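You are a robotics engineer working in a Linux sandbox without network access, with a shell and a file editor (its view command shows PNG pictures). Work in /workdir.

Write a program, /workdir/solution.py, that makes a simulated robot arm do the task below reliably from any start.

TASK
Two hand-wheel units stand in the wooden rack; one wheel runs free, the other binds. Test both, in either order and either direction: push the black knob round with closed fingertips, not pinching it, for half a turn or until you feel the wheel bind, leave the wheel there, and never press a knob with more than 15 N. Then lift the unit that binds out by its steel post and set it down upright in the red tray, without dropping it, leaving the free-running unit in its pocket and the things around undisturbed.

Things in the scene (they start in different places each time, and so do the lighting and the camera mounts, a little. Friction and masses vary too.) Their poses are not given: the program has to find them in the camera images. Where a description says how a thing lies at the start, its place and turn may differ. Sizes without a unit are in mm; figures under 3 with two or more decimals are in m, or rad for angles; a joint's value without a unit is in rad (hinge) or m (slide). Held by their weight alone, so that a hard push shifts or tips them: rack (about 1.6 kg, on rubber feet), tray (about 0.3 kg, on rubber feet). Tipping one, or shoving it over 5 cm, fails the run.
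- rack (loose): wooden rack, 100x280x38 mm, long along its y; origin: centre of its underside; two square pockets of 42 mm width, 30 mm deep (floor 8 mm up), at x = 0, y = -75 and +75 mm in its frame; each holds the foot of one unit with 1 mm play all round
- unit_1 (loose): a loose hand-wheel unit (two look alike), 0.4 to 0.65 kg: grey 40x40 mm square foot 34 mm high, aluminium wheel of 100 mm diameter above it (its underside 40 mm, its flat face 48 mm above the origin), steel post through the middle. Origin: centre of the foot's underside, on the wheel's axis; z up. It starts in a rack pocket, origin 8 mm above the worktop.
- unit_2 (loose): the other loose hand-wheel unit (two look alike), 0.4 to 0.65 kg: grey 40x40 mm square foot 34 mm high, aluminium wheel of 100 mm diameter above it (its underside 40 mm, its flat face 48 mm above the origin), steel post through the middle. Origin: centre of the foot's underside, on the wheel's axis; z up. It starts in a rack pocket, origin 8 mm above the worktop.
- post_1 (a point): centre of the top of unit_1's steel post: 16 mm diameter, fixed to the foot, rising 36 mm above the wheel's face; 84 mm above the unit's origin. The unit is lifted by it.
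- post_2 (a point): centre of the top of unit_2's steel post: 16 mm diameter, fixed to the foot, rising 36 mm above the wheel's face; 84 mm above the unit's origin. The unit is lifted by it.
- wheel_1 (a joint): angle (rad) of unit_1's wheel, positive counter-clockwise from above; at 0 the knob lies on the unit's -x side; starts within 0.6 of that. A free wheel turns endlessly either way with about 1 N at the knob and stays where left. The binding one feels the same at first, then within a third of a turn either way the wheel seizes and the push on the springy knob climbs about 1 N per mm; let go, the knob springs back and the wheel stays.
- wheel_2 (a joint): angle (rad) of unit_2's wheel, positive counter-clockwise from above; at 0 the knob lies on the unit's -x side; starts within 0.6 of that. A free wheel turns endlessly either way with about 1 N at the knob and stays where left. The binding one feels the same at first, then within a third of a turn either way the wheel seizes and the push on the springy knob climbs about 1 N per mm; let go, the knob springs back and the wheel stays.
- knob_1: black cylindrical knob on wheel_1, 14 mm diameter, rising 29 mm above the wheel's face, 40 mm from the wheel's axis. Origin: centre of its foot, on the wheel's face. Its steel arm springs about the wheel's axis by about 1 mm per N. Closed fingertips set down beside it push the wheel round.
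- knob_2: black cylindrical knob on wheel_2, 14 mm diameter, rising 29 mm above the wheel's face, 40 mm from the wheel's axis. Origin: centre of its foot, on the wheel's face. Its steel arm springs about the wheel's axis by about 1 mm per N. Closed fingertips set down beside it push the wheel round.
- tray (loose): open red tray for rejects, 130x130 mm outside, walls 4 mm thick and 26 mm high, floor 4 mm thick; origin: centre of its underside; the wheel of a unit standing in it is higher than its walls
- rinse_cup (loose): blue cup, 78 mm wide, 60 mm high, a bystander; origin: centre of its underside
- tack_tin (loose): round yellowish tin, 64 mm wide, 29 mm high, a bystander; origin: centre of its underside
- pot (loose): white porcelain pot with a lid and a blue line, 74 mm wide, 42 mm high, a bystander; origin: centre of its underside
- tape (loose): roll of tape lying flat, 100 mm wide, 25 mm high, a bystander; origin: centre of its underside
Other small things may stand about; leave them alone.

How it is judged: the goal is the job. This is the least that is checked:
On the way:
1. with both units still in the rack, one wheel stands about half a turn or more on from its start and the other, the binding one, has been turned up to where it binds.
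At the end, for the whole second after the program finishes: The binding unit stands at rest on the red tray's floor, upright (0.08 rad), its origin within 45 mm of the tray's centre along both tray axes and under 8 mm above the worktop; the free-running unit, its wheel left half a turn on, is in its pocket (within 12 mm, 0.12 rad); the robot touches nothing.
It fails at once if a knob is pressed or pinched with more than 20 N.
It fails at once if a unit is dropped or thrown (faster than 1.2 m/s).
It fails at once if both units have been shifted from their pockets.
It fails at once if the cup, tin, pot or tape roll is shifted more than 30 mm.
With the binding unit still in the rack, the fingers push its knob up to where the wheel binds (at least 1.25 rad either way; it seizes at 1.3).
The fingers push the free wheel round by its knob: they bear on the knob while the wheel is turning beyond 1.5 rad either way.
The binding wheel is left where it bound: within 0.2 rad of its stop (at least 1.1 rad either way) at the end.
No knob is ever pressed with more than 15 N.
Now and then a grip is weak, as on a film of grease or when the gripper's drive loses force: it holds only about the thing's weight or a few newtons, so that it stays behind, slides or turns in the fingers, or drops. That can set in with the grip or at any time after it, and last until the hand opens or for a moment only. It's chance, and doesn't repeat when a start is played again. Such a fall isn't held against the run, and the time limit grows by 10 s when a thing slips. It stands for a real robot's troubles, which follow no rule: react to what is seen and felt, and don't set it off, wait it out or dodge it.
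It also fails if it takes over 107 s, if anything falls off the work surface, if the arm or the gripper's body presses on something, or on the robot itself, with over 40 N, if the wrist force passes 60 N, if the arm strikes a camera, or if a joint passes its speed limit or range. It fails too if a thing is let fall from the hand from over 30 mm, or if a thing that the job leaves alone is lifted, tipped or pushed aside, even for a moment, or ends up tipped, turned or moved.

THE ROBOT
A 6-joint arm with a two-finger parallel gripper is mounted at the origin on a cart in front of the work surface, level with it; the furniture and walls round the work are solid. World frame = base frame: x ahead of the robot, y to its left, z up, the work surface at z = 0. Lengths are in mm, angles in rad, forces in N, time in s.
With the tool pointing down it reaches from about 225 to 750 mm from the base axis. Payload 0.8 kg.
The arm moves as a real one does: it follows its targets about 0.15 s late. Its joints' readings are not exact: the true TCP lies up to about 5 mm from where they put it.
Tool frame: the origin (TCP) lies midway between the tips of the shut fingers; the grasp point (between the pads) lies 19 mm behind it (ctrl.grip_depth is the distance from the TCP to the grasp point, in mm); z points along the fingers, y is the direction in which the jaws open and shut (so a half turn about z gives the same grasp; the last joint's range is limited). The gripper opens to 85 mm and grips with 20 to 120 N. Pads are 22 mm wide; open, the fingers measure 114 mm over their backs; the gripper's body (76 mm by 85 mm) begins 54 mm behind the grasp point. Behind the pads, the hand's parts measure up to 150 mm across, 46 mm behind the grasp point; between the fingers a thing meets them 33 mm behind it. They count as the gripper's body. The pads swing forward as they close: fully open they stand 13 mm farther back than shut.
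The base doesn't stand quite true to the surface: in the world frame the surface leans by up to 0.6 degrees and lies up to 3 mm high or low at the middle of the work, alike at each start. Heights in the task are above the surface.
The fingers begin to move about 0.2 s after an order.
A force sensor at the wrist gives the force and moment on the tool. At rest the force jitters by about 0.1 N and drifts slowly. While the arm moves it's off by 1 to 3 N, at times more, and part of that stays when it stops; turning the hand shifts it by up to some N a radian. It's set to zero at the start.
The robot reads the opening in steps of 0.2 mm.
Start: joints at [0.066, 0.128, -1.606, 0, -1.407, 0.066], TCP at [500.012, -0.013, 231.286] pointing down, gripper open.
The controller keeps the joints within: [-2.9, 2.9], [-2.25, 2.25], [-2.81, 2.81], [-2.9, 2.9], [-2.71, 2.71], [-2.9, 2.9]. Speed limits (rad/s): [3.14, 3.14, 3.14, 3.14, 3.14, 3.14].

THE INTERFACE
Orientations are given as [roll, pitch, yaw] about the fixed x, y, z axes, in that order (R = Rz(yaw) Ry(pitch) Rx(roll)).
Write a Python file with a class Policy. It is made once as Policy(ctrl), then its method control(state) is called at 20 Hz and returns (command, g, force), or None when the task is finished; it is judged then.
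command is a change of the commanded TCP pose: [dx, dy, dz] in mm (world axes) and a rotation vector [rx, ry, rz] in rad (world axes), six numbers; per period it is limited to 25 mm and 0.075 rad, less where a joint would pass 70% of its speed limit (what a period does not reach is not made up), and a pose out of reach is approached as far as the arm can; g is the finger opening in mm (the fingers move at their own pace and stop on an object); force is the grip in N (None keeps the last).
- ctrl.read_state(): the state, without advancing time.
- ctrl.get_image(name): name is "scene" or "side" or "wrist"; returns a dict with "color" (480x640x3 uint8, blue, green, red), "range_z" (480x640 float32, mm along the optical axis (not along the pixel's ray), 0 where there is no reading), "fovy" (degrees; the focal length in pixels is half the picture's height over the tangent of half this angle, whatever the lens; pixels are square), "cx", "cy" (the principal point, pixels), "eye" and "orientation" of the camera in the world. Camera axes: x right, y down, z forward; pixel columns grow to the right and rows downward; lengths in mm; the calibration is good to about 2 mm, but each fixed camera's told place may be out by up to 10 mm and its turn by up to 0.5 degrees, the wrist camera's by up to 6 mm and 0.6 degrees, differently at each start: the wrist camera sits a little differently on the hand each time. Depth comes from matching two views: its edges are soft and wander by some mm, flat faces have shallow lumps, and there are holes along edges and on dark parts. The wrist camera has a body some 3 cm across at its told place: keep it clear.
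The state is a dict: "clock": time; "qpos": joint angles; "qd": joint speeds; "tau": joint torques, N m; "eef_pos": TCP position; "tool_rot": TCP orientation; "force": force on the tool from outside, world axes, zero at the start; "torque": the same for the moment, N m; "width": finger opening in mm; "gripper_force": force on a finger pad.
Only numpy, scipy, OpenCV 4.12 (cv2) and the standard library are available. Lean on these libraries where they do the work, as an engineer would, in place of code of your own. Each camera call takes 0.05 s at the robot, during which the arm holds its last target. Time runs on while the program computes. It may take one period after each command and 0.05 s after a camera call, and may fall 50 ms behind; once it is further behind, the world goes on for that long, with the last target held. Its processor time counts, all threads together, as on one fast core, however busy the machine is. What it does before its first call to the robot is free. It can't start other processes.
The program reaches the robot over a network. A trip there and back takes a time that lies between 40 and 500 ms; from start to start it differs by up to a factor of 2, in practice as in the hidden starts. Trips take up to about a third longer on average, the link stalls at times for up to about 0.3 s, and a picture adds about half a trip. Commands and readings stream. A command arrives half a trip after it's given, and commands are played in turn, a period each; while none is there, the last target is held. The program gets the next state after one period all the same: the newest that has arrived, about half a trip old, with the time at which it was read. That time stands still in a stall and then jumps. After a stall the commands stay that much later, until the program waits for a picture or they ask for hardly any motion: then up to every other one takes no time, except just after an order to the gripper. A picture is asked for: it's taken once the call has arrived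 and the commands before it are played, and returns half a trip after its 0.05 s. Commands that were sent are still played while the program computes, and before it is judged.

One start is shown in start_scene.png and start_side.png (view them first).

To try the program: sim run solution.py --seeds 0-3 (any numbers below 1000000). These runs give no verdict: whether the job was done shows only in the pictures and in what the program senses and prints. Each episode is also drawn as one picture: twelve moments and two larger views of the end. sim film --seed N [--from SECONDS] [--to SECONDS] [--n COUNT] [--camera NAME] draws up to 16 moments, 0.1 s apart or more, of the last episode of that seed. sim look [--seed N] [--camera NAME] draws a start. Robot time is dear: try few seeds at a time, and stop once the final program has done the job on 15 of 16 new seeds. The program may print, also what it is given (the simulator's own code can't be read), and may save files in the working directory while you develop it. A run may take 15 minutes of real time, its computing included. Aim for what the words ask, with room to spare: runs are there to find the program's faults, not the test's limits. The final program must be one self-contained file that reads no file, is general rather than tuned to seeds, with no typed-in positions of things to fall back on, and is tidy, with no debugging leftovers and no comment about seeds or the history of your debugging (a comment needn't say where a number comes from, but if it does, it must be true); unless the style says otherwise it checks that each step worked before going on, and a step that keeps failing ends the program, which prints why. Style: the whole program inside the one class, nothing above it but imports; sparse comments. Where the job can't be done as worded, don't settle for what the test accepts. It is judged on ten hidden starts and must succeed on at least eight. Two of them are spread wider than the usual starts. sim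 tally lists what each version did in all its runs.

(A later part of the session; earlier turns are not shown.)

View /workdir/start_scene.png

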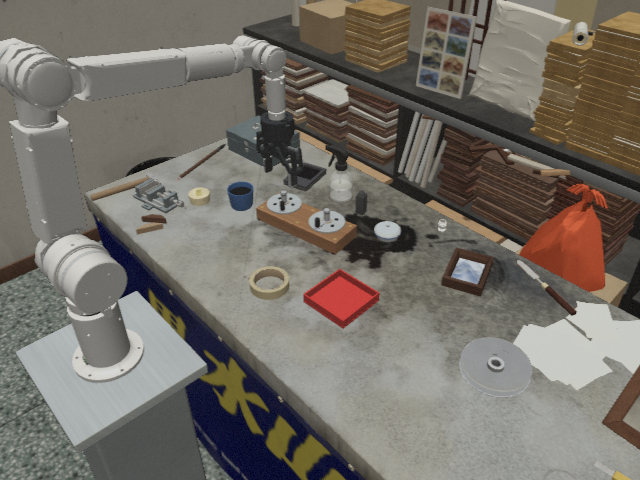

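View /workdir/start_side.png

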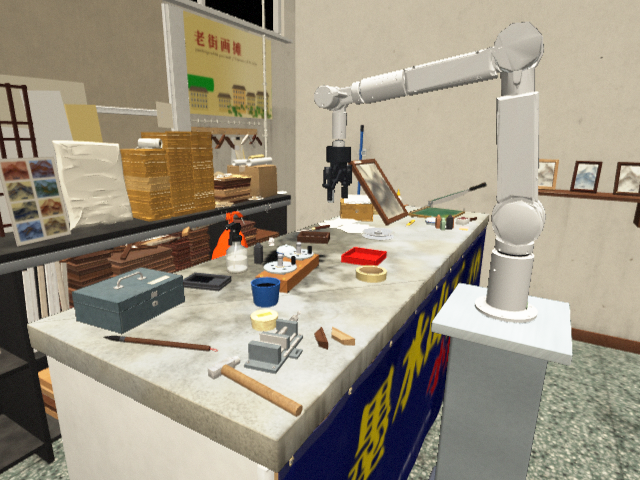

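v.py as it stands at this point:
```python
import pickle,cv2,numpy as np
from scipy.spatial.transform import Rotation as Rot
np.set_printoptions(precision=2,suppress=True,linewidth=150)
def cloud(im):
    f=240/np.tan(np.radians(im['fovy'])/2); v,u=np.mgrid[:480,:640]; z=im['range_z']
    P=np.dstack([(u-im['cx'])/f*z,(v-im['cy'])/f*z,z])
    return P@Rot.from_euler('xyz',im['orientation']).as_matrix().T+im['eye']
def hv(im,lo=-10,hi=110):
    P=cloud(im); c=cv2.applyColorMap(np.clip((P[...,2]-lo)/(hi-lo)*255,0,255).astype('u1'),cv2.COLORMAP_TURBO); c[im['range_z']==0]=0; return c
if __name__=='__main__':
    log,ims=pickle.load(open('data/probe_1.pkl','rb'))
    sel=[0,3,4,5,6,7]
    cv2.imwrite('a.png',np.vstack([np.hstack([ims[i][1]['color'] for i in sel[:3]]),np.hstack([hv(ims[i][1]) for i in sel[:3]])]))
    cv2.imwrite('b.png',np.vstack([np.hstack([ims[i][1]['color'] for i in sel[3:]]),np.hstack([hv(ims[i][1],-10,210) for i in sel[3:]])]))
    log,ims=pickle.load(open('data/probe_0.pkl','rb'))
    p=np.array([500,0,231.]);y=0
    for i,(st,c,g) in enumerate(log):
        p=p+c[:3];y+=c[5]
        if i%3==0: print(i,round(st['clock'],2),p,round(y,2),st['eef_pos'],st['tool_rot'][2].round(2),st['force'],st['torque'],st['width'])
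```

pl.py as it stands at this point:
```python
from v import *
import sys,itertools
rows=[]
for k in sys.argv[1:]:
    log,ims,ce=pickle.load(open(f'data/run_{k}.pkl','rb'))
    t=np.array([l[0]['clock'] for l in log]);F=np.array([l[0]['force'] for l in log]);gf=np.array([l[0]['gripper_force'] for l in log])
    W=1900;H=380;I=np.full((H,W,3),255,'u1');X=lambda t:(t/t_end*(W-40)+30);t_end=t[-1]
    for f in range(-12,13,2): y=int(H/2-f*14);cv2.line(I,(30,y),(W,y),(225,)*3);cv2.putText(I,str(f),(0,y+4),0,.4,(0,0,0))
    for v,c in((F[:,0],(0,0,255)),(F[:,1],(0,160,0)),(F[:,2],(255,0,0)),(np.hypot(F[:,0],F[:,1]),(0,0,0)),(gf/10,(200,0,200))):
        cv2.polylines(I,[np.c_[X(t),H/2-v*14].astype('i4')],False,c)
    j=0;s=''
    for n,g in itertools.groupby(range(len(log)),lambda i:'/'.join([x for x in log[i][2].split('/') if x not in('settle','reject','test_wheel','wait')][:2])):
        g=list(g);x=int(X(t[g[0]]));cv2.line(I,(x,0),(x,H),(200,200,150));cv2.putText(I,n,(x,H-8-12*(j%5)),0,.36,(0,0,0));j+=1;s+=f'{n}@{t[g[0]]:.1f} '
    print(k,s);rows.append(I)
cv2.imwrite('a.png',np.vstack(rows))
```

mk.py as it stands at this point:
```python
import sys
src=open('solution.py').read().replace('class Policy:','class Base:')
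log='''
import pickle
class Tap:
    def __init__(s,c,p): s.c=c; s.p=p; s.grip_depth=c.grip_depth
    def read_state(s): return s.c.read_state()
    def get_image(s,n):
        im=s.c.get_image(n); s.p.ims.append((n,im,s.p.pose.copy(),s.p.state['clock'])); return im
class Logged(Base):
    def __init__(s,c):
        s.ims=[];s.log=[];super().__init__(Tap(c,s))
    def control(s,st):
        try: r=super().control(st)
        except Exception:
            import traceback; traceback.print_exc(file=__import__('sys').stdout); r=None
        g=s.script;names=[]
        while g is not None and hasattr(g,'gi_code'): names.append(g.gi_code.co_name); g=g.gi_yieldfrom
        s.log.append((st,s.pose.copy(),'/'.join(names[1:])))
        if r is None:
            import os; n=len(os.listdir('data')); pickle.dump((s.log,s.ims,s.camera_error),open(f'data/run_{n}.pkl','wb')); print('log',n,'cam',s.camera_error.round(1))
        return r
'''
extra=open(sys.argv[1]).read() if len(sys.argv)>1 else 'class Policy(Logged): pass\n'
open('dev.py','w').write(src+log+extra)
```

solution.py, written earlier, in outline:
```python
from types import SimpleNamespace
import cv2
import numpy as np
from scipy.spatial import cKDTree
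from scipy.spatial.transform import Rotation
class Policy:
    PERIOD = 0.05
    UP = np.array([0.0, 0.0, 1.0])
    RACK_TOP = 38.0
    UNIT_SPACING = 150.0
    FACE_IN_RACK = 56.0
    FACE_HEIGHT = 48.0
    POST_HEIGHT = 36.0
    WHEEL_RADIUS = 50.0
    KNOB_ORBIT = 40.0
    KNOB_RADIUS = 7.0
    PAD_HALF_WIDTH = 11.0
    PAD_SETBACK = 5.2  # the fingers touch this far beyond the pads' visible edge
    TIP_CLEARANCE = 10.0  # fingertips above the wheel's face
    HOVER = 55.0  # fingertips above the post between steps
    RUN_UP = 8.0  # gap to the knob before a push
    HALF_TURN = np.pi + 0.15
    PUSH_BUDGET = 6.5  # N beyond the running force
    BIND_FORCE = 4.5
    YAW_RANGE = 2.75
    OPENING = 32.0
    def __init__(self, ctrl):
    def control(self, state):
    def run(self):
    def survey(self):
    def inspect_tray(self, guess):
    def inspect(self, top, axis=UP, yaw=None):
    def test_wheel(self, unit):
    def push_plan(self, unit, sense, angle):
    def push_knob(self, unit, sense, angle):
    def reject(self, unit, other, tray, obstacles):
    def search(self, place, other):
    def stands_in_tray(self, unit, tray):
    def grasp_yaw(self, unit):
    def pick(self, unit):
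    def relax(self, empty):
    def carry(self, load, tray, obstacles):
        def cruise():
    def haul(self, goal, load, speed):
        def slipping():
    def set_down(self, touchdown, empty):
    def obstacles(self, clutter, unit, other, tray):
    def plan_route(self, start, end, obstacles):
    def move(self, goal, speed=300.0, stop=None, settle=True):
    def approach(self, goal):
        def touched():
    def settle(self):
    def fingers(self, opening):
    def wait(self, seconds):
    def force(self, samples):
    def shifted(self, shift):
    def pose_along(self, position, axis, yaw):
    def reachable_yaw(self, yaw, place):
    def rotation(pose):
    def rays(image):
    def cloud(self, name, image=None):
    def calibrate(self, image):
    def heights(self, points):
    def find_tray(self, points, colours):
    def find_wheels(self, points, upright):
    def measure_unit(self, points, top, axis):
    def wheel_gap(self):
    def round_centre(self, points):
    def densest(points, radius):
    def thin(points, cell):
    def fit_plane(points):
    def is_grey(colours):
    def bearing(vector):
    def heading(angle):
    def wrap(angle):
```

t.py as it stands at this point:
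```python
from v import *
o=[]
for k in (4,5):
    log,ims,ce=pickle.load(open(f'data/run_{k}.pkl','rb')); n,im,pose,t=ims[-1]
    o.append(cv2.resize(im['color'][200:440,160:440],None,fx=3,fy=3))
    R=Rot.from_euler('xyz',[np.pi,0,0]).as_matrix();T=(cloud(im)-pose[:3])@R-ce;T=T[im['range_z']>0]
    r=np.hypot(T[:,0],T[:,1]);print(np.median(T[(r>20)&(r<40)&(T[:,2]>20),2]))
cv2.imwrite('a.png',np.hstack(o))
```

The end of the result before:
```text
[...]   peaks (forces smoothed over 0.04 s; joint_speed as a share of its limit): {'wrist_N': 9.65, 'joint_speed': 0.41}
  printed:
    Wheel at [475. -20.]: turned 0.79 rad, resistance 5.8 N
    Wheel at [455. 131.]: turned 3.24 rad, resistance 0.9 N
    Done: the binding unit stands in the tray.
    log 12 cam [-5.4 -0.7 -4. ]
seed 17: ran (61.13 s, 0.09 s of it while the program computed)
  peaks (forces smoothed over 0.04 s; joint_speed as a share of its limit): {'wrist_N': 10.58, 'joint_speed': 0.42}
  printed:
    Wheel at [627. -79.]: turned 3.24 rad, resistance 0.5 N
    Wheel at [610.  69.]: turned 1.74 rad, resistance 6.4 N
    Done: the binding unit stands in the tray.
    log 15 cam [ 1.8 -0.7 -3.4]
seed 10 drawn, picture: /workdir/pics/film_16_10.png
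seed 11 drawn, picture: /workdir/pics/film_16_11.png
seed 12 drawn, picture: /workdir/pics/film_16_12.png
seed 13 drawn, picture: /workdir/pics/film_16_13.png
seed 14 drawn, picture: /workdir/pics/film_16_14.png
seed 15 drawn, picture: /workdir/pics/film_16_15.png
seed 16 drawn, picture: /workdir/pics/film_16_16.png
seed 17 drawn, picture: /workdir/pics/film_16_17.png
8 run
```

```bash
cd /workdir; cat > audit.py <<'E'
from v import *
import sys
from solution import Policy
class C:
    def get_image(s,n): return s.im
tiles=[]
for k in sys.argv[1:]:
    log,ims,ce=pickle.load(open(f'data/run_{k}.pkl','rb'))
    c=C();p=Policy(c);p.camera_error=ce;obs=[]
    for n,im,pose,t in ims[2:]:
        if n!='wrist' or pose[2]<130 or pose[2]>160: continue
        p.pose=pose;c.im=im;u=p.measure_unit(p.cloud('wrist')[0],pose[:3]+p.rotation(pose).apply([38,0,55]),p.UP)
        if u: obs.append(u)
    d=obs[2].top-obs[0].top;d*=np.sign(d[1]);zero=p.bearing(d)+np.pi/2
    s=' '.join('%.2f'%p.wrap(p.bearing(u.knob)-zero) for u in obs)
    p.pose=ims[1][2];tray=p.find_tray(*p.cloud('wrist',ims[1][1]))
    n,im,p.pose,t=ims[-1];pts,col=p.cloud('wrist',im);u=p.measure_unit(pts,tray+[0,0,84],p.UP)
    F=np.array([l[0]['force'] for l in log if 'push_knob' in l[2]])
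    held=np.array([l[1] for l in log if 'carry' in l[2] or 'pick' in l[2]]); 
    g=[l[1] for l in log if 'pick/fingers' in l[2]][-1];r=[l[1] for l in log if 'set_down' in l[2]][-1]
    print(k,'knobs',s,'| post moved',np.linalg.norm(obs[1].top-obs[0].top).round(1),np.linalg.norm(obs[3].top-obs[2].top).round(1),'| foot-tray',u.top-[0,0,84]-tray,u.axis,'| knob turn in carry %.2f'%p.wrap(p.bearing(u.knob)-p.bearing(obs[-1].knob)-(r[5]-g[5])),'| peak push %.1f'%np.linalg.norm(F,axis=1).max())
    q,_=p.cloud('scene',ims[0][1]);col=_;m=(q[:,2]<200)&(q[:,0]>250)&(q[:,0]<849)&(abs(q[:,1]+50)<399);M=np.zeros((268,201,3),'u1');o=np.argsort(q[m,2]);qq=q[m][o];M[((350-qq[:,1])/3).astype(int),((qq[:,0]-250)/3).astype(int)]=col[m][o]
    M=cv2.resize(cv2.morphologyEx(M,cv2.MORPH_CLOSE,np.ones((2,2))),None,fx=2,fy=2);cv2.polylines(M,[np.c_[(held[:,0]-250)/1.5,(350-held[:,1])/1.5].astype('i4')],False,(0,255,0),2);cv2.putText(M,k,(5,20),0,.7,(255,255,255));tiles.append(M)
while len(tiles)%4: tiles.append(tiles[0]*0)
cv2.imwrite('b.png',np.vstack([np.hstack(tiles[i:i+4]) for i in range(0,len(tiles),4)]))
E
python3 audit.py 8 9 10 11 12 13 14 15; python3 pl.py 11 13 14 15 >/dev/null
```

View /workdir/b.png

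View /workdir/a.png

```text
8 knobs 0.41 1.35 0.30 -2.72 1.34 | post moved 1.0 1.4 | foot-tray [ 0.18  0.13 -1.37] [0. 0. 1.] | knob turn in carry 0.01 | peak push 7.9
9 knobs -0.10 -1.34 -0.29 2.71 -1.32 | post moved 0.9 1.0 | foot-tray [ 0.07 -0.18 -0.94] [0. 0. 1.] | knob turn in carry -0.01 | peak push 9.1
10 knobs 0.39 1.33 -0.07 -3.11 1.34 | post moved 0.5 2.1 | foot-tray [ 0.96 -0.6  -1.45] [0. 0. 1.] | knob turn in carry -0.00 | peak push 6.9
11 knobs -0.27 2.71 -0.44 1.33 1.35 | post moved 1.6 2.0 | foot-tray [-1.28 -0.49 -1.33] [0. 0. 1.] | knob turn in carry 0.00 | peak push 7.7
12 knobs 0.55 1.34 0.23 -2.81 1.34 | post moved 0.7 1.9 | foot-tray [ 0.71 -0.7  -1.45] [0. 0. 1.] | knob turn in carry -0.01 | peak push 7.7
13 knobs 0.53 -2.49 -0.58 -1.33 -1.33 | post moved 0.4 0.7 | foot-tray [ 0.05 -1.48 -1.32] [0. 0. 1.] | knob turn in carry -0.01 | peak push 7.7
14 knobs 0.28 -2.73 -0.13 -1.34 -1.34 | post moved 1.3 1.6 | foot-tray [-0.26 -0.38 -1.26] [0. 0. 1.] | knob turn in carry 0.00 | peak push 7.9
15 knobs 0.60 -2.45 0.40 -1.34 -1.34 | post moved 1.7 1.0 | foot-tray [ 0.74 -0.23 -1.43] [0. 0. 1.] | knob turn in carry 0.01 | peak push 8.0
```

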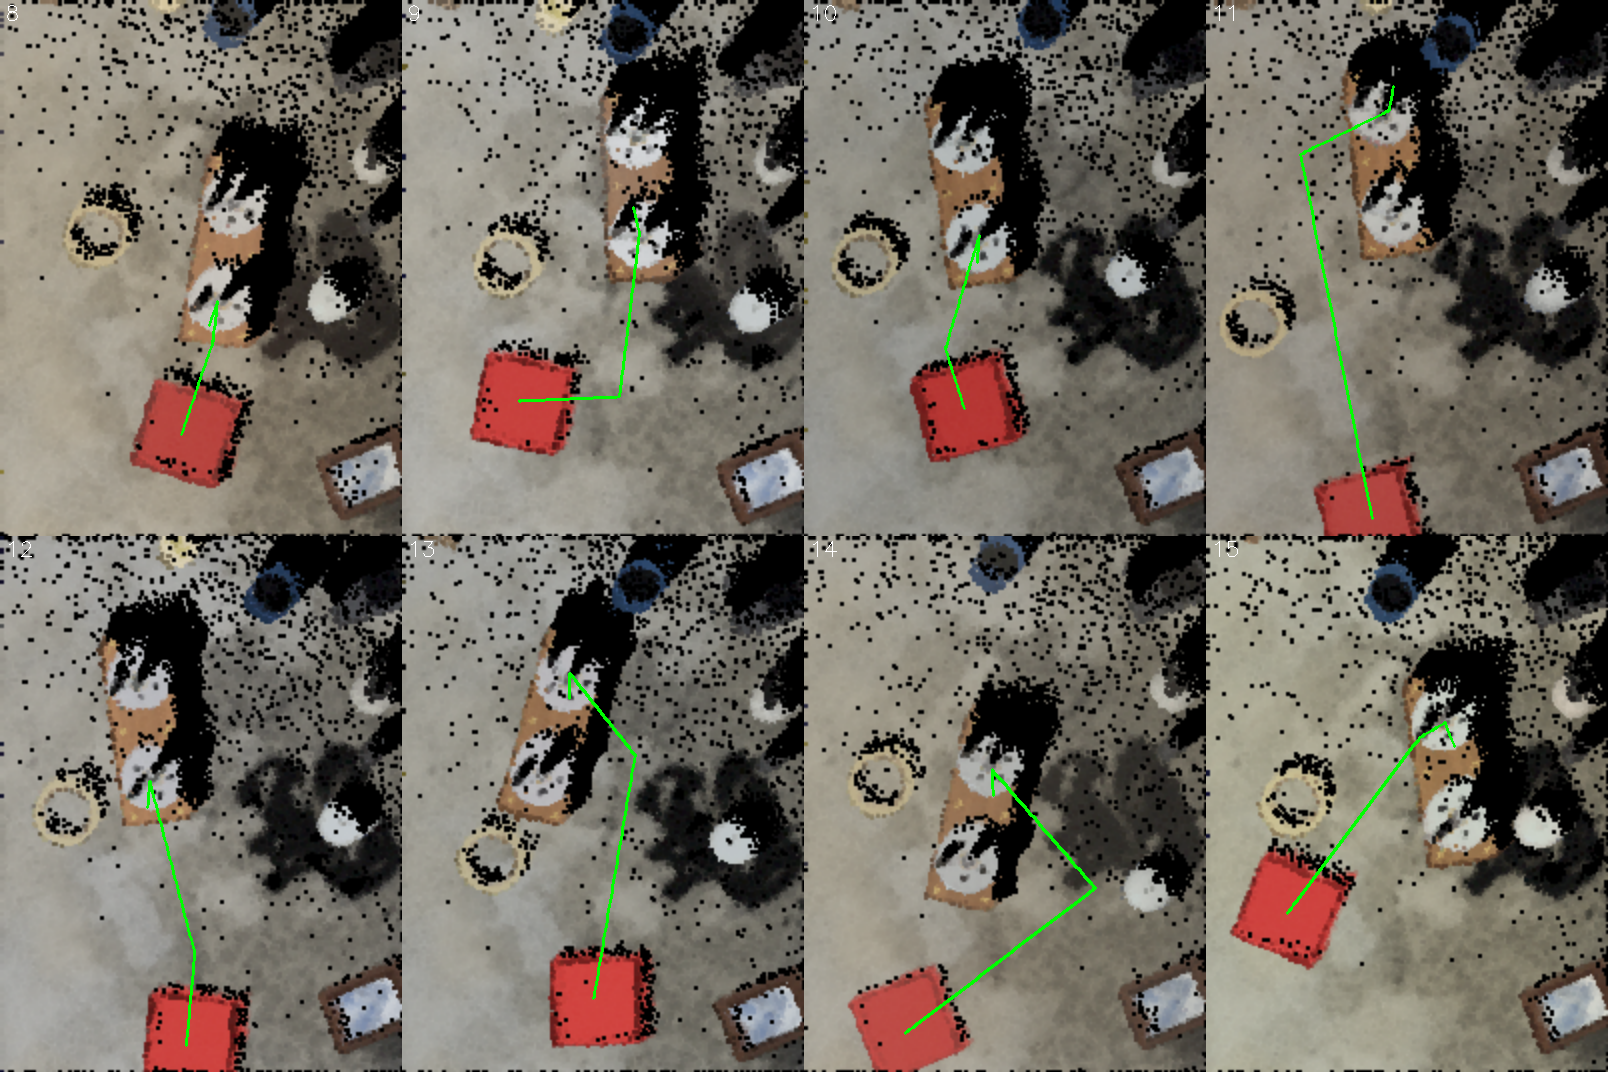

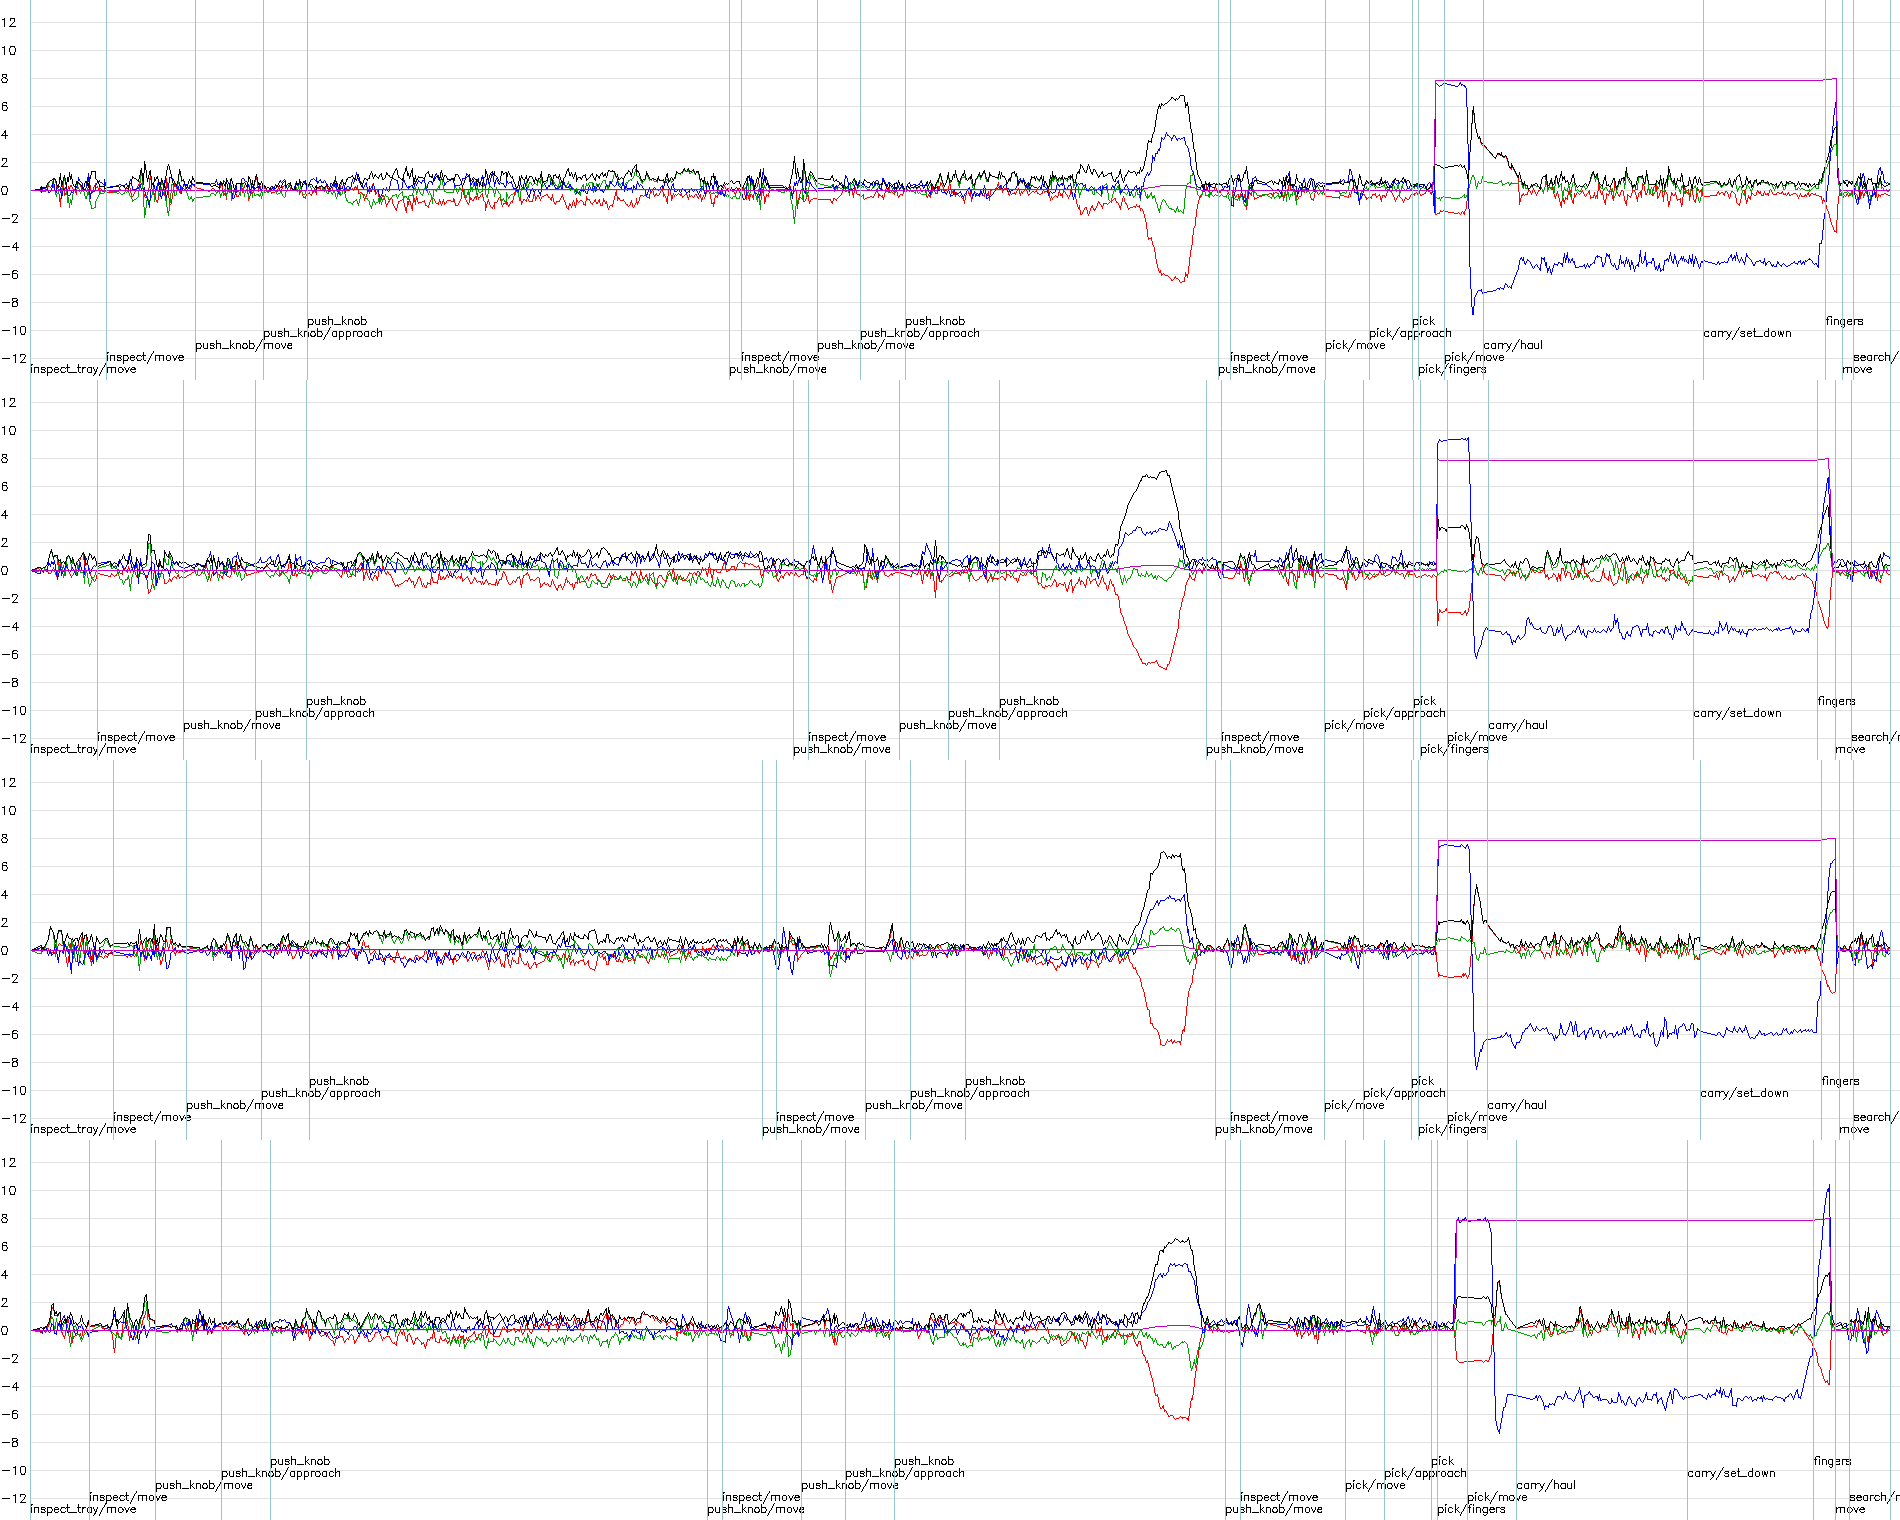

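```bash
cd /workdir; cat > fault.txt <<'E'
import random
class Policy(Logged):
    FAULTS=None
    def run(s):
        s.faults=list(s.FAULTS or [random.SystemRandom().choice([('z',3),('z',22),('z',38)]),('d',random.SystemRandom().uniform(30,160)),('t',random.SystemRandom().uniform(45,80))]); s.until=-1; s.g0=None
        units, tg, cl = yield from s.survey()
        s.tray = tray = yield from s.inspect_tray(tg)
        units.sort(key=lambda unit: np.linalg.norm(unit.top - tray))
        a = yield from s.inspect(units[0].top); off=a.top-units[0].top
        b = yield from s.inspect(units[1].top+off)
        yield from s.reject(b,a,tray,s.obstacles(cl+off*[1,1,0],b,a,tray))
        print('done')
    def search(s,place,other):
        u=yield from super().search(place,other)
        print('  t=%.1f found'%s.state['clock'],u.top.round(),u.axis.round(2),None if u.knob is None else round(s.bearing(u.knob),2))
        return u
    def control(s,st):
        r=super().control(st)
        if r is None: return r
        if s.opening==0 and s.grip_force==80:
            if s.g0 is None: s.g0=s.pose.copy(); s.fired=False
            if s.faults and not s.fired:
                k,v=s.faults[0]
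                if (k=='z' and s.pose[2]-s.g0[2]>v) or (k=='d' and np.linalg.norm((s.pose-s.g0)[:2])>v) or (k=='t' and np.linalg.norm(s.pose[:2]-s.tray[:2])<v and s.pose[2]>s.g0[2]+25):
                    print('FAULT',k,round(v),round(st['clock'],1)); s.faults.pop(0); s.fired=True; s.until=len(s.log)+6
            if len(s.log)<s.until: return r[0],19,r[2]
        else: s.g0=None
        return r
E
python3 mk.py fault.txt; sim run dev.py --seeds 20-22
```

```text
seed 20: ran (47.45 s, 0.12 s of it while the program computed)
  peaks (forces smoothed over 0.04 s; joint_speed as a share of its limit): {'wrist_N': 10.0, 'joint_speed': 0.68}
  printed:
    FAULT z 22 12.2
    The unit slipped out of the fingers.
      t=15.1 found [517. 114.  88.] [0. 0. 1.] 2.86
    The unit slid in the fingers; gripping again.
      t=27.2 found [518. 113.  88.] [0. 0. 1.] 2.84
    FAULT d 125 36.5
    The unit slipped out of the fingers.
      t=39.6 found [338. -13.  65.] [-0.71 -0.35  0.61] 2.86
    Stopped at 46.0 s: the arm cannot reach [278. -43.  69.]
    log 17 cam [-1.8  0.1 -2.4]
seed 21: ran (29.7 s, 0.06 s of it while the program computed)
  peaks (forces smoothed over 0.04 s; joint_speed as a share of its limit): {'wrist_N': 9.82, 'joint_speed': 0.35}
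  printed:
    FAULT z 3 12.8
    The unit slid in the fingers; gripping again.
      t=16.8 found [471.  24.  88.] [0. 0. 1.] -2.74
    FAULT d 132 26.5
    The unit slipped out of the fingers.
    Stopped at 28.1 s: the fingers do not open
    log 16 cam [-0.6  0.4 -1.2]
seed 22: ran (70.88 s, 0.27 s of it while the program computed)
  peaks (forces smoothed over 0.04 s; joint_speed as a share of its limit): {'wrist_N': 10.44, 'joint_speed': 0.67}
  printed:
    FAULT z 3 12.6
    The unit slid in the fingers; gripping again.
      t=16.5 found [584. 172.  89.] [0. 0. 1.] -3.12
    FAULT d 139 27.3
    The unit slipped out of the fingers.
      t=31.1 found [510.  28.  80.] [0. 0. 1.] 3.12
    FAULT t 71 43.0
    The unit slipped out of the fingers.
      t=47.0 found [ 392. -240.   70.] [-0.77 -0.25  0.59] None
      t=69.0 found [ 427. -216.   82.] [0. 0. 1.] 3.03
    done
    log 18 cam [-4.   0.7  0.5]
seed 20 drawn, picture: /workdir/pics/film_19_20.png
seed 21 drawn, picture: /workdir/pics/film_19_21.png
seed 22 drawn, picture: /workdir/pics/film_19_22.png
3 run
```

View /workdir/pics/film_19_22.png

View /workdir/pics/film_19_20.png

```bash
cd /workdir; python3 pl.py 16 17 18; python3 - <<'E'
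from v import *
log,ims,ce=pickle.load(open('data/run_16.pkl','rb'))
for l in log[-45:]: print(round(l[0]['clock'],2),l[0]['width'],l[0]['eef_pos'],l[2])
log,ims,ce=pickle.load(open('data/run_17.pkl','rb'))
for l in log[-150::8]: print(round(l[0]['clock'],2),l[0]['qpos'],l[0]['eef_pos'],l[1],l[2])
E
```

View /workdir/a.png

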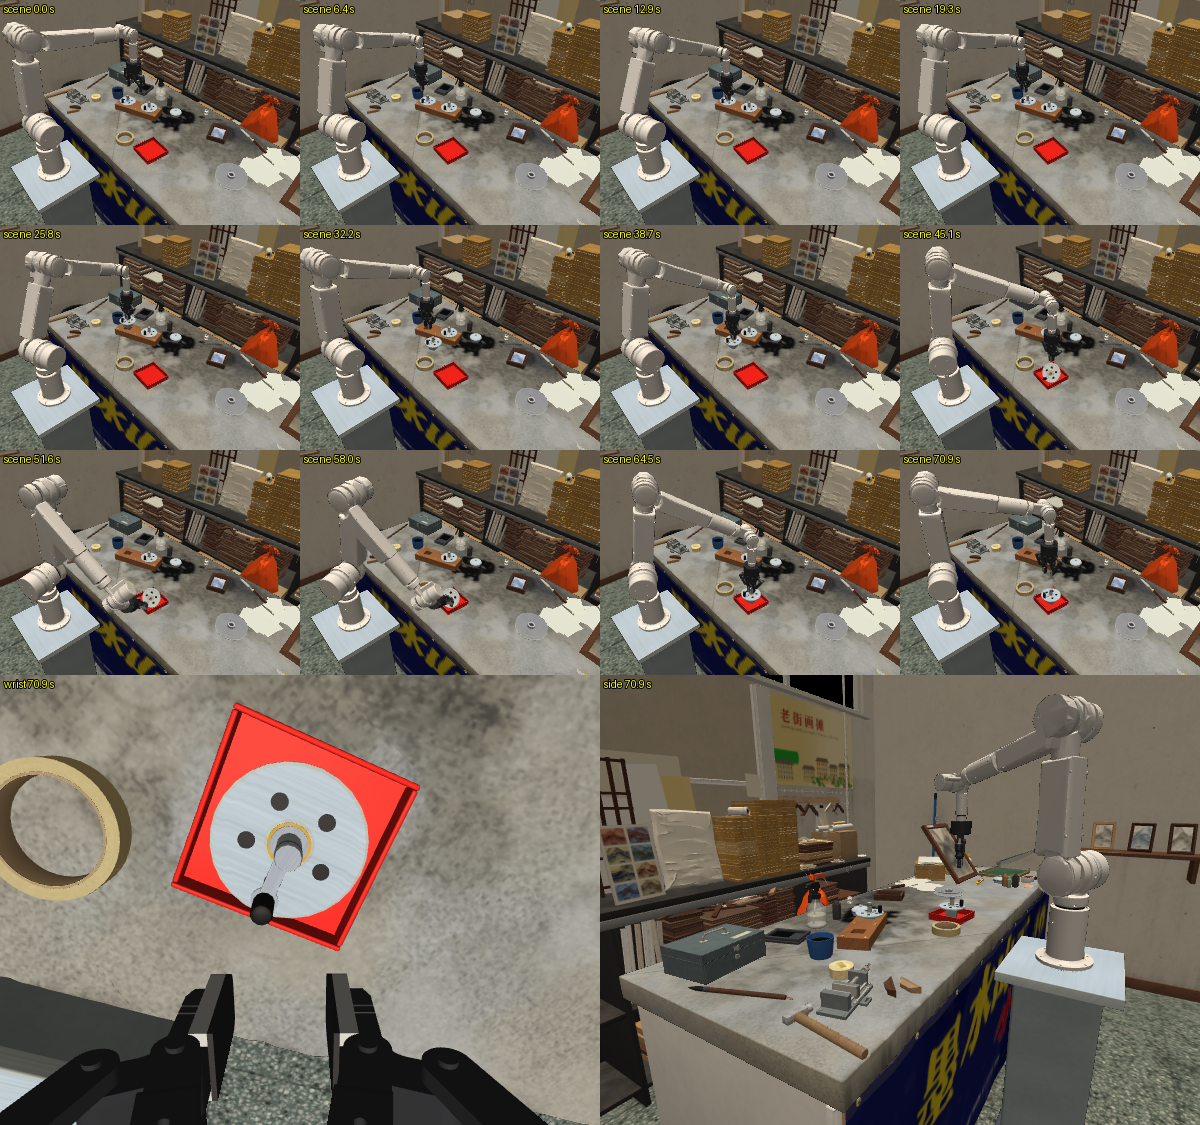

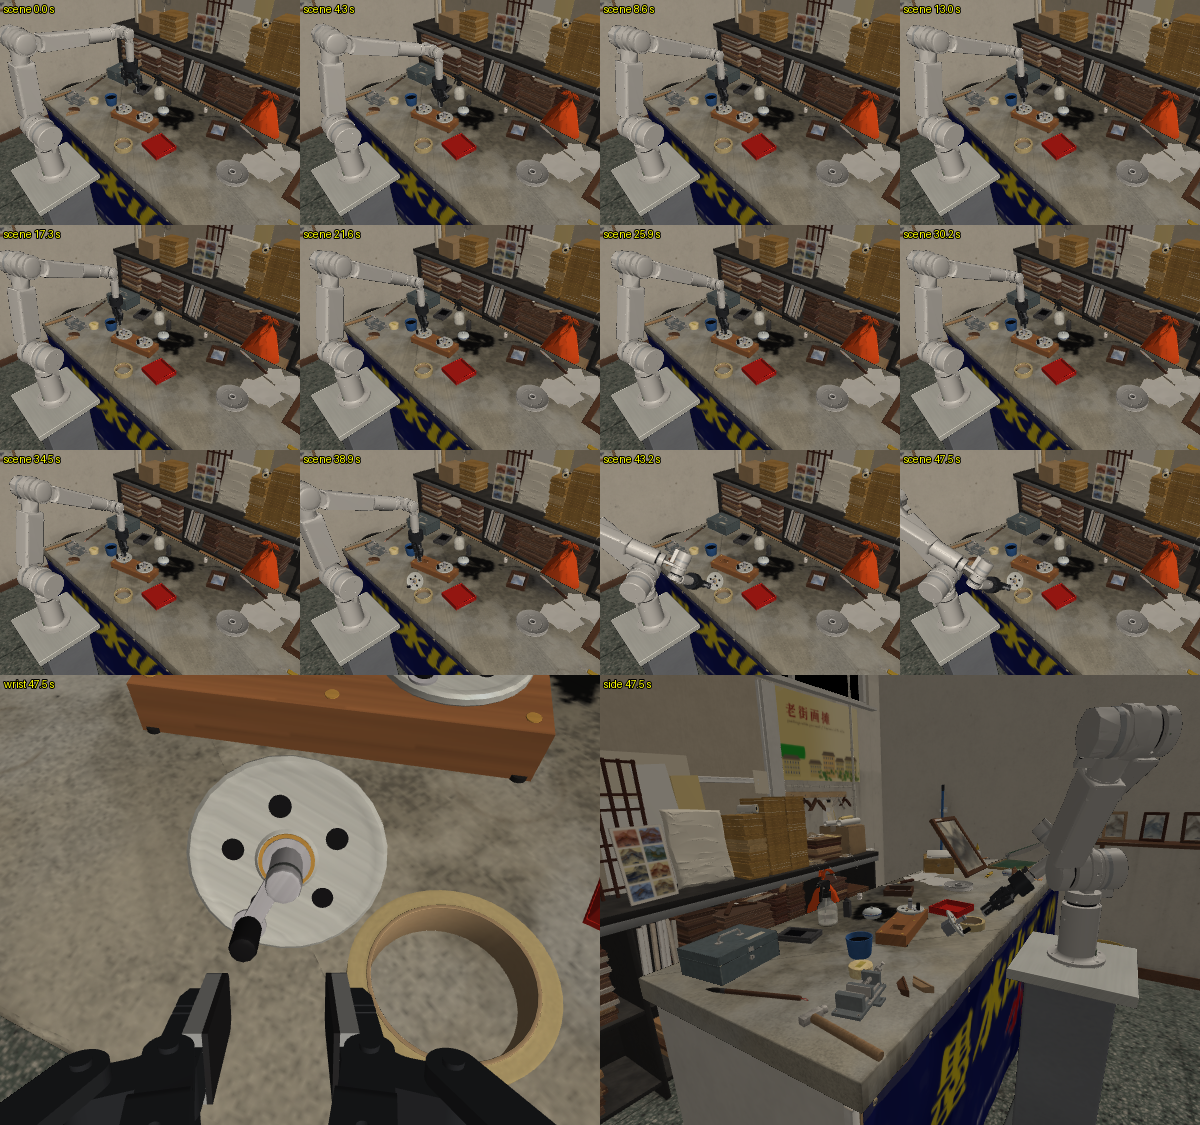

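```text
16 inspect_tray/move@0.0 inspect/move@2.2 pick/move@7.7 pick/approach@9.3 pick@11.0 pick/fingers@11.2 pick/move@12.2 pick/set_down@13.5 fingers@14.6 move@15.2 search/search@15.7 inspect/move@16.8 pick/move@18.5 pick/approach@19.9 pick@21.5 pick/fingers@21.8 pick/move@22.6 carry/haul@24.1 fingers@27.3 @28.1 
17 inspect_tray/move@0.0 inspect/move@1.8 pick/move@6.6 pick/approach@7.8 pick@9.3 pick/fingers@9.5 pick/move@10.4 carry/haul@11.7 fingers@12.9 move@13.8 search/search@14.3 inspect/move@15.1 pick/move@16.6 pick/approach@17.8 pick@19.3 pick/fingers@19.5 pick/move@20.4 pick/set_down@21.7 fingers@25.0 move@25.5 search/search@26.0 inspect/move@27.2 pick/move@28.6 pick/approach@30.0 pick@31.6 pick/fingers@31.8 pick/move@32.7 carry/haul@33.9 fingers@37.3 move@38.2 search/search@38.7 inspect/move@39.6 @46.0 
18 inspect_tray/move@0.0 inspect/move@1.8 pick/move@7.5 pick/approach@9.2 pick@10.7 pick/fingers@11.0 pick/move@12.0 pick/set_down@13.2 fingers@14.3 move@14.9 search/search@15.4 inspect/move@16.5 pick/move@18.2 pick/approach@19.8 pick@21.4 pick/fingers@21.6 pick/move@22.5 carry/haul@23.8 fingers@28.4 move@29.5 search/search@30.0 inspect/move@31.1 pick/move@32.7 pick/approach@34.1 pick@35.6 pick/fingers@35.8 pick/move@36.8 carry/haul@38.1 fingers@44.2 move@45.3 search/search@45.5 inspect/move@47.0 pick/move@52.2 pick/approach@53.5 pick@55.1 pick/fingers@55.3 pick/move@56.2 carry/haul@57.7 carry/set_down@62.2 fingers@66.6 move@67.1 search/search@67.6 @69.0 
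25.48 13.664 [471.14  23.88  99.2 ] reject/carry/haul/move/settle
25.52 13.664 [471.09  23.9   99.99] reject/carry/haul/move
25.58 13.664 [470.99  23.89 100.39] reject/carry/haul/move
25.62 13.664 [470.87  23.89 100.48] reject/carry/haul/move
25.66 13.664 [470.8   23.85 100.47] reject/carry/haul/move
25.71 13.664 [470.75  23.87 100.49] reject/carry/haul/move
25.79 13.664 [470.67  23.85 100.46] reject/carry/haul/move
25.83 13.664 [470.68  23.85 100.48] reject/carry/haul/move
25.88 13.664 [470.81  23.83 100.61] reject/carry/haul/move
25.92 13.664 [471.    23.71 100.8 ] reject/carry/haul/move
25.97 13.664 [471.79  23.28 101.19] reject/carry/haul/move
26.03 13.664 [474.21  21.81 101.51] reject/carry/haul/move
26.07 13.664 [476.18  20.58 101.53] reject/carry/haul/move
26.12 13.664 [480.17  18.01 101.49] reject/carry/haul/move
26.18 13.664 [486.08  14.21 101.36] reject/carry/haul/move
26.23 13.664 [492.75   9.83 101.23] reject/carry/haul/move
26.28 13.664 [498.64   5.9  101.09] reject/carry/haul/move
26.32 13.664 [502.64   3.18 101.04] reject/carry/haul/move
26.37 13.664 [508.69  -0.9  100.98] reject/carry/haul/move
26.44 13.664 [517.81  -6.98 100.9 ] reject/carry/haul/move
26.48 13.664 [521.88  -9.73 100.87] reject/carry/haul/move
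26.52 13.664 [528.   -13.77 100.87] reject/carry/haul/move
26.59 13.664 [536.17 -19.21 100.84] reject/carry/haul/move
26.64 13.664 [542.29 -23.3  100.81] reject/carry/haul/move
26.69 13.664 [548.43 -27.37 100.8 ] reject/carry/haul/move
26.74 13.664 [554.54 -31.41 100.78] reject/carry/haul/move
26.79 13.664 [560.53 -35.44 100.75] reject/carry/haul/move
26.84 13.664 [566.02 -39.13 100.65] reject/carry/haul/move
26.89 13.664 [571.48 -42.79 100.67] reject/carry/haul/move
26.93 13.664 [576.24 -45.96 100.67] reject/carry/haul/move/settle
26.98 13.664 [582.18 -49.84 100.71] reject/carry/haul/move/settle
27.04 18.543999999999997 [589.2  -54.42 100.95] reject/carry/haul/move/settle
27.07 19.032 [593.15 -56.91 101.35] reject/carry/haul/move/settle
27.11 19.032 [596.75 -59.17 101.72] reject/carry/haul/move/settle
27.16 19.032 [600.98 -61.95 101.92] reject/carry/haul/move/settle
27.23 19.032 [604.47 -64.5  101.61] reject/carry/haul/move/settle
27.29 19.032 [605.35 -65.3  101.23] reject/carry/haul/move/settle
27.32 15.372 [605.52 -65.44 101.12] reject/fingers
27.8 0.0 [605.75 -65.36 100.86] reject/fingers
27.89 0.0 [605.79 -65.34 100.8 ] reject/fingers
27.92 0.0 [605.77 -65.31 100.78] reject/fingers
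27.97 0.0 [605.79 -65.33 100.77] reject/fingers
28.03 0.0 [605.75 -65.31 100.73] reject/fingers
28.08 0.0 [605.8  -65.32 100.78] reject/fingers
28.14 0.0 [605.76 -65.3  100.71] 
38.2 [ 0.13  0.02 -2.03  0.   -1.1   0.44] [415.19  22.81 101.25] [415.16  22.85 101.01   0.     0.    -0.3 ] reject/fingers
38.57 [ 0.13  0.02 -2.03  0.   -1.1   0.44] [415.18  22.82 101.57] [415.16  22.85 145.46   0.     0.    -0.3 ] reject/move
39.0 [ 0.13 -0.04 -1.97 -0.   -1.2   0.44] [415.7   22.89 145.11] [416.62  48.65 183.7    0.     0.    -0.3 ] reject/search/search/move
39.41 [ 0.2  -0.06 -1.91  0.   -1.3   0.5 ] [417.39  49.66 185.89] [416.87  52.97 190.     0.     0.    -0.3 ] reject/search/search/move/settle
40.13 [ 0.2  -0.07 -1.9  -0.   -1.31  0.51] [416.85  52.86 190.2 ] [401.14  42.14 176.3    0.05  -0.09  -0.22] reject/inspect/move
40.54 [ 0.14 -0.24 -2.1   0.06 -1.14  0.29] [394.31  37.68 170.52] [339.65  -0.23 122.75   0.23  -0.45   0.12] reject/inspect/move
40.9 [-0.14 -0.61 -2.48  0.35 -0.9  -0.41] [341.98   3.24 126.84] [282.31 -39.74  72.8    0.39  -0.79   0.44] reject/inspect/move
41.34 [-0.63 -0.77 -2.7   0.78 -0.98 -1.31] [301.51 -25.12  90.35] [277.88 -42.79  68.94   0.41  -0.82   0.46] reject/inspect/move/settle
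41.71 [-0.68 -0.77 -2.72  0.82 -1.   -1.4 ] [299.58 -26.95  88.9 ] [277.88 -42.79  68.94   0.41  -0.82   0.46] reject/inspect/move/settle
42.13 [-0.68 -0.77 -2.72  0.83 -1.   -1.4 ] [299.27 -26.89  88.45] [277.88 -42.79  68.94   0.41  -0.82   0.46] reject/inspect/move/settle
42.54 [-0.68 -0.77 -2.72  0.83 -1.   -1.4 ] [299.22 -26.98  88.39] [277.88 -42.79  68.94   0.41  -0.82   0.46] reject/inspect/move/settle
42.92 [-0.68 -0.77 -2.72  0.83 -1.   -1.4 ] [299.2  -26.95  88.36] [277.88 -42.79  68.94   0.41  -0.82   0.46] reject/inspect/move/settle
43.33 [-0.87 -0.68 -2.74  0.94 -1.08 -1.72] [289.37 -33.4   78.34] [277.88 -42.79  68.94   0.41  -0.82   0.46] reject/inspect/move/settle
43.71 [-0.87 -0.68 -2.74  0.94 -1.08 -1.73] [289.72 -32.9   78.87] [277.88 -42.79  68.94   0.41  -0.82   0.46] reject/inspect/move/settle
44.12 [-0.87 -0.68 -2.74  0.94 -1.08 -1.73] [289.61 -33.01  78.74] [277.88 -42.79  68.94   0.41  -0.82   0.46] reject/inspect/move/settle
44.52 [-0.87 -0.68 -2.74  0.94 -1.08 -1.73] [289.62 -33.07  78.73] [277.88 -42.79  68.94   0.41  -0.82   0.46] reject/inspect/move/settle
44.93 [-0.99 -0.59 -2.74  1.   -1.13 -1.94] [284.33 -36.93  73.59] [277.88 -42.79  68.94   0.41  -0.82   0.46] reject/inspect/move/settle
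45.33 [-0.99 -0.59 -2.74  1.   -1.13 -1.94] [284.6  -36.74  74.05] [277.88 -42.79  68.94   0.41  -0.82   0.46] reject/inspect/move/settle
45.7 [-0.99 -0.59 -2.74  1.   -1.13 -1.94] [284.54 -36.88  73.95] [277.88 -42.79  68.94   0.41  -0.82   0.46] reject/inspect/move/settle
```

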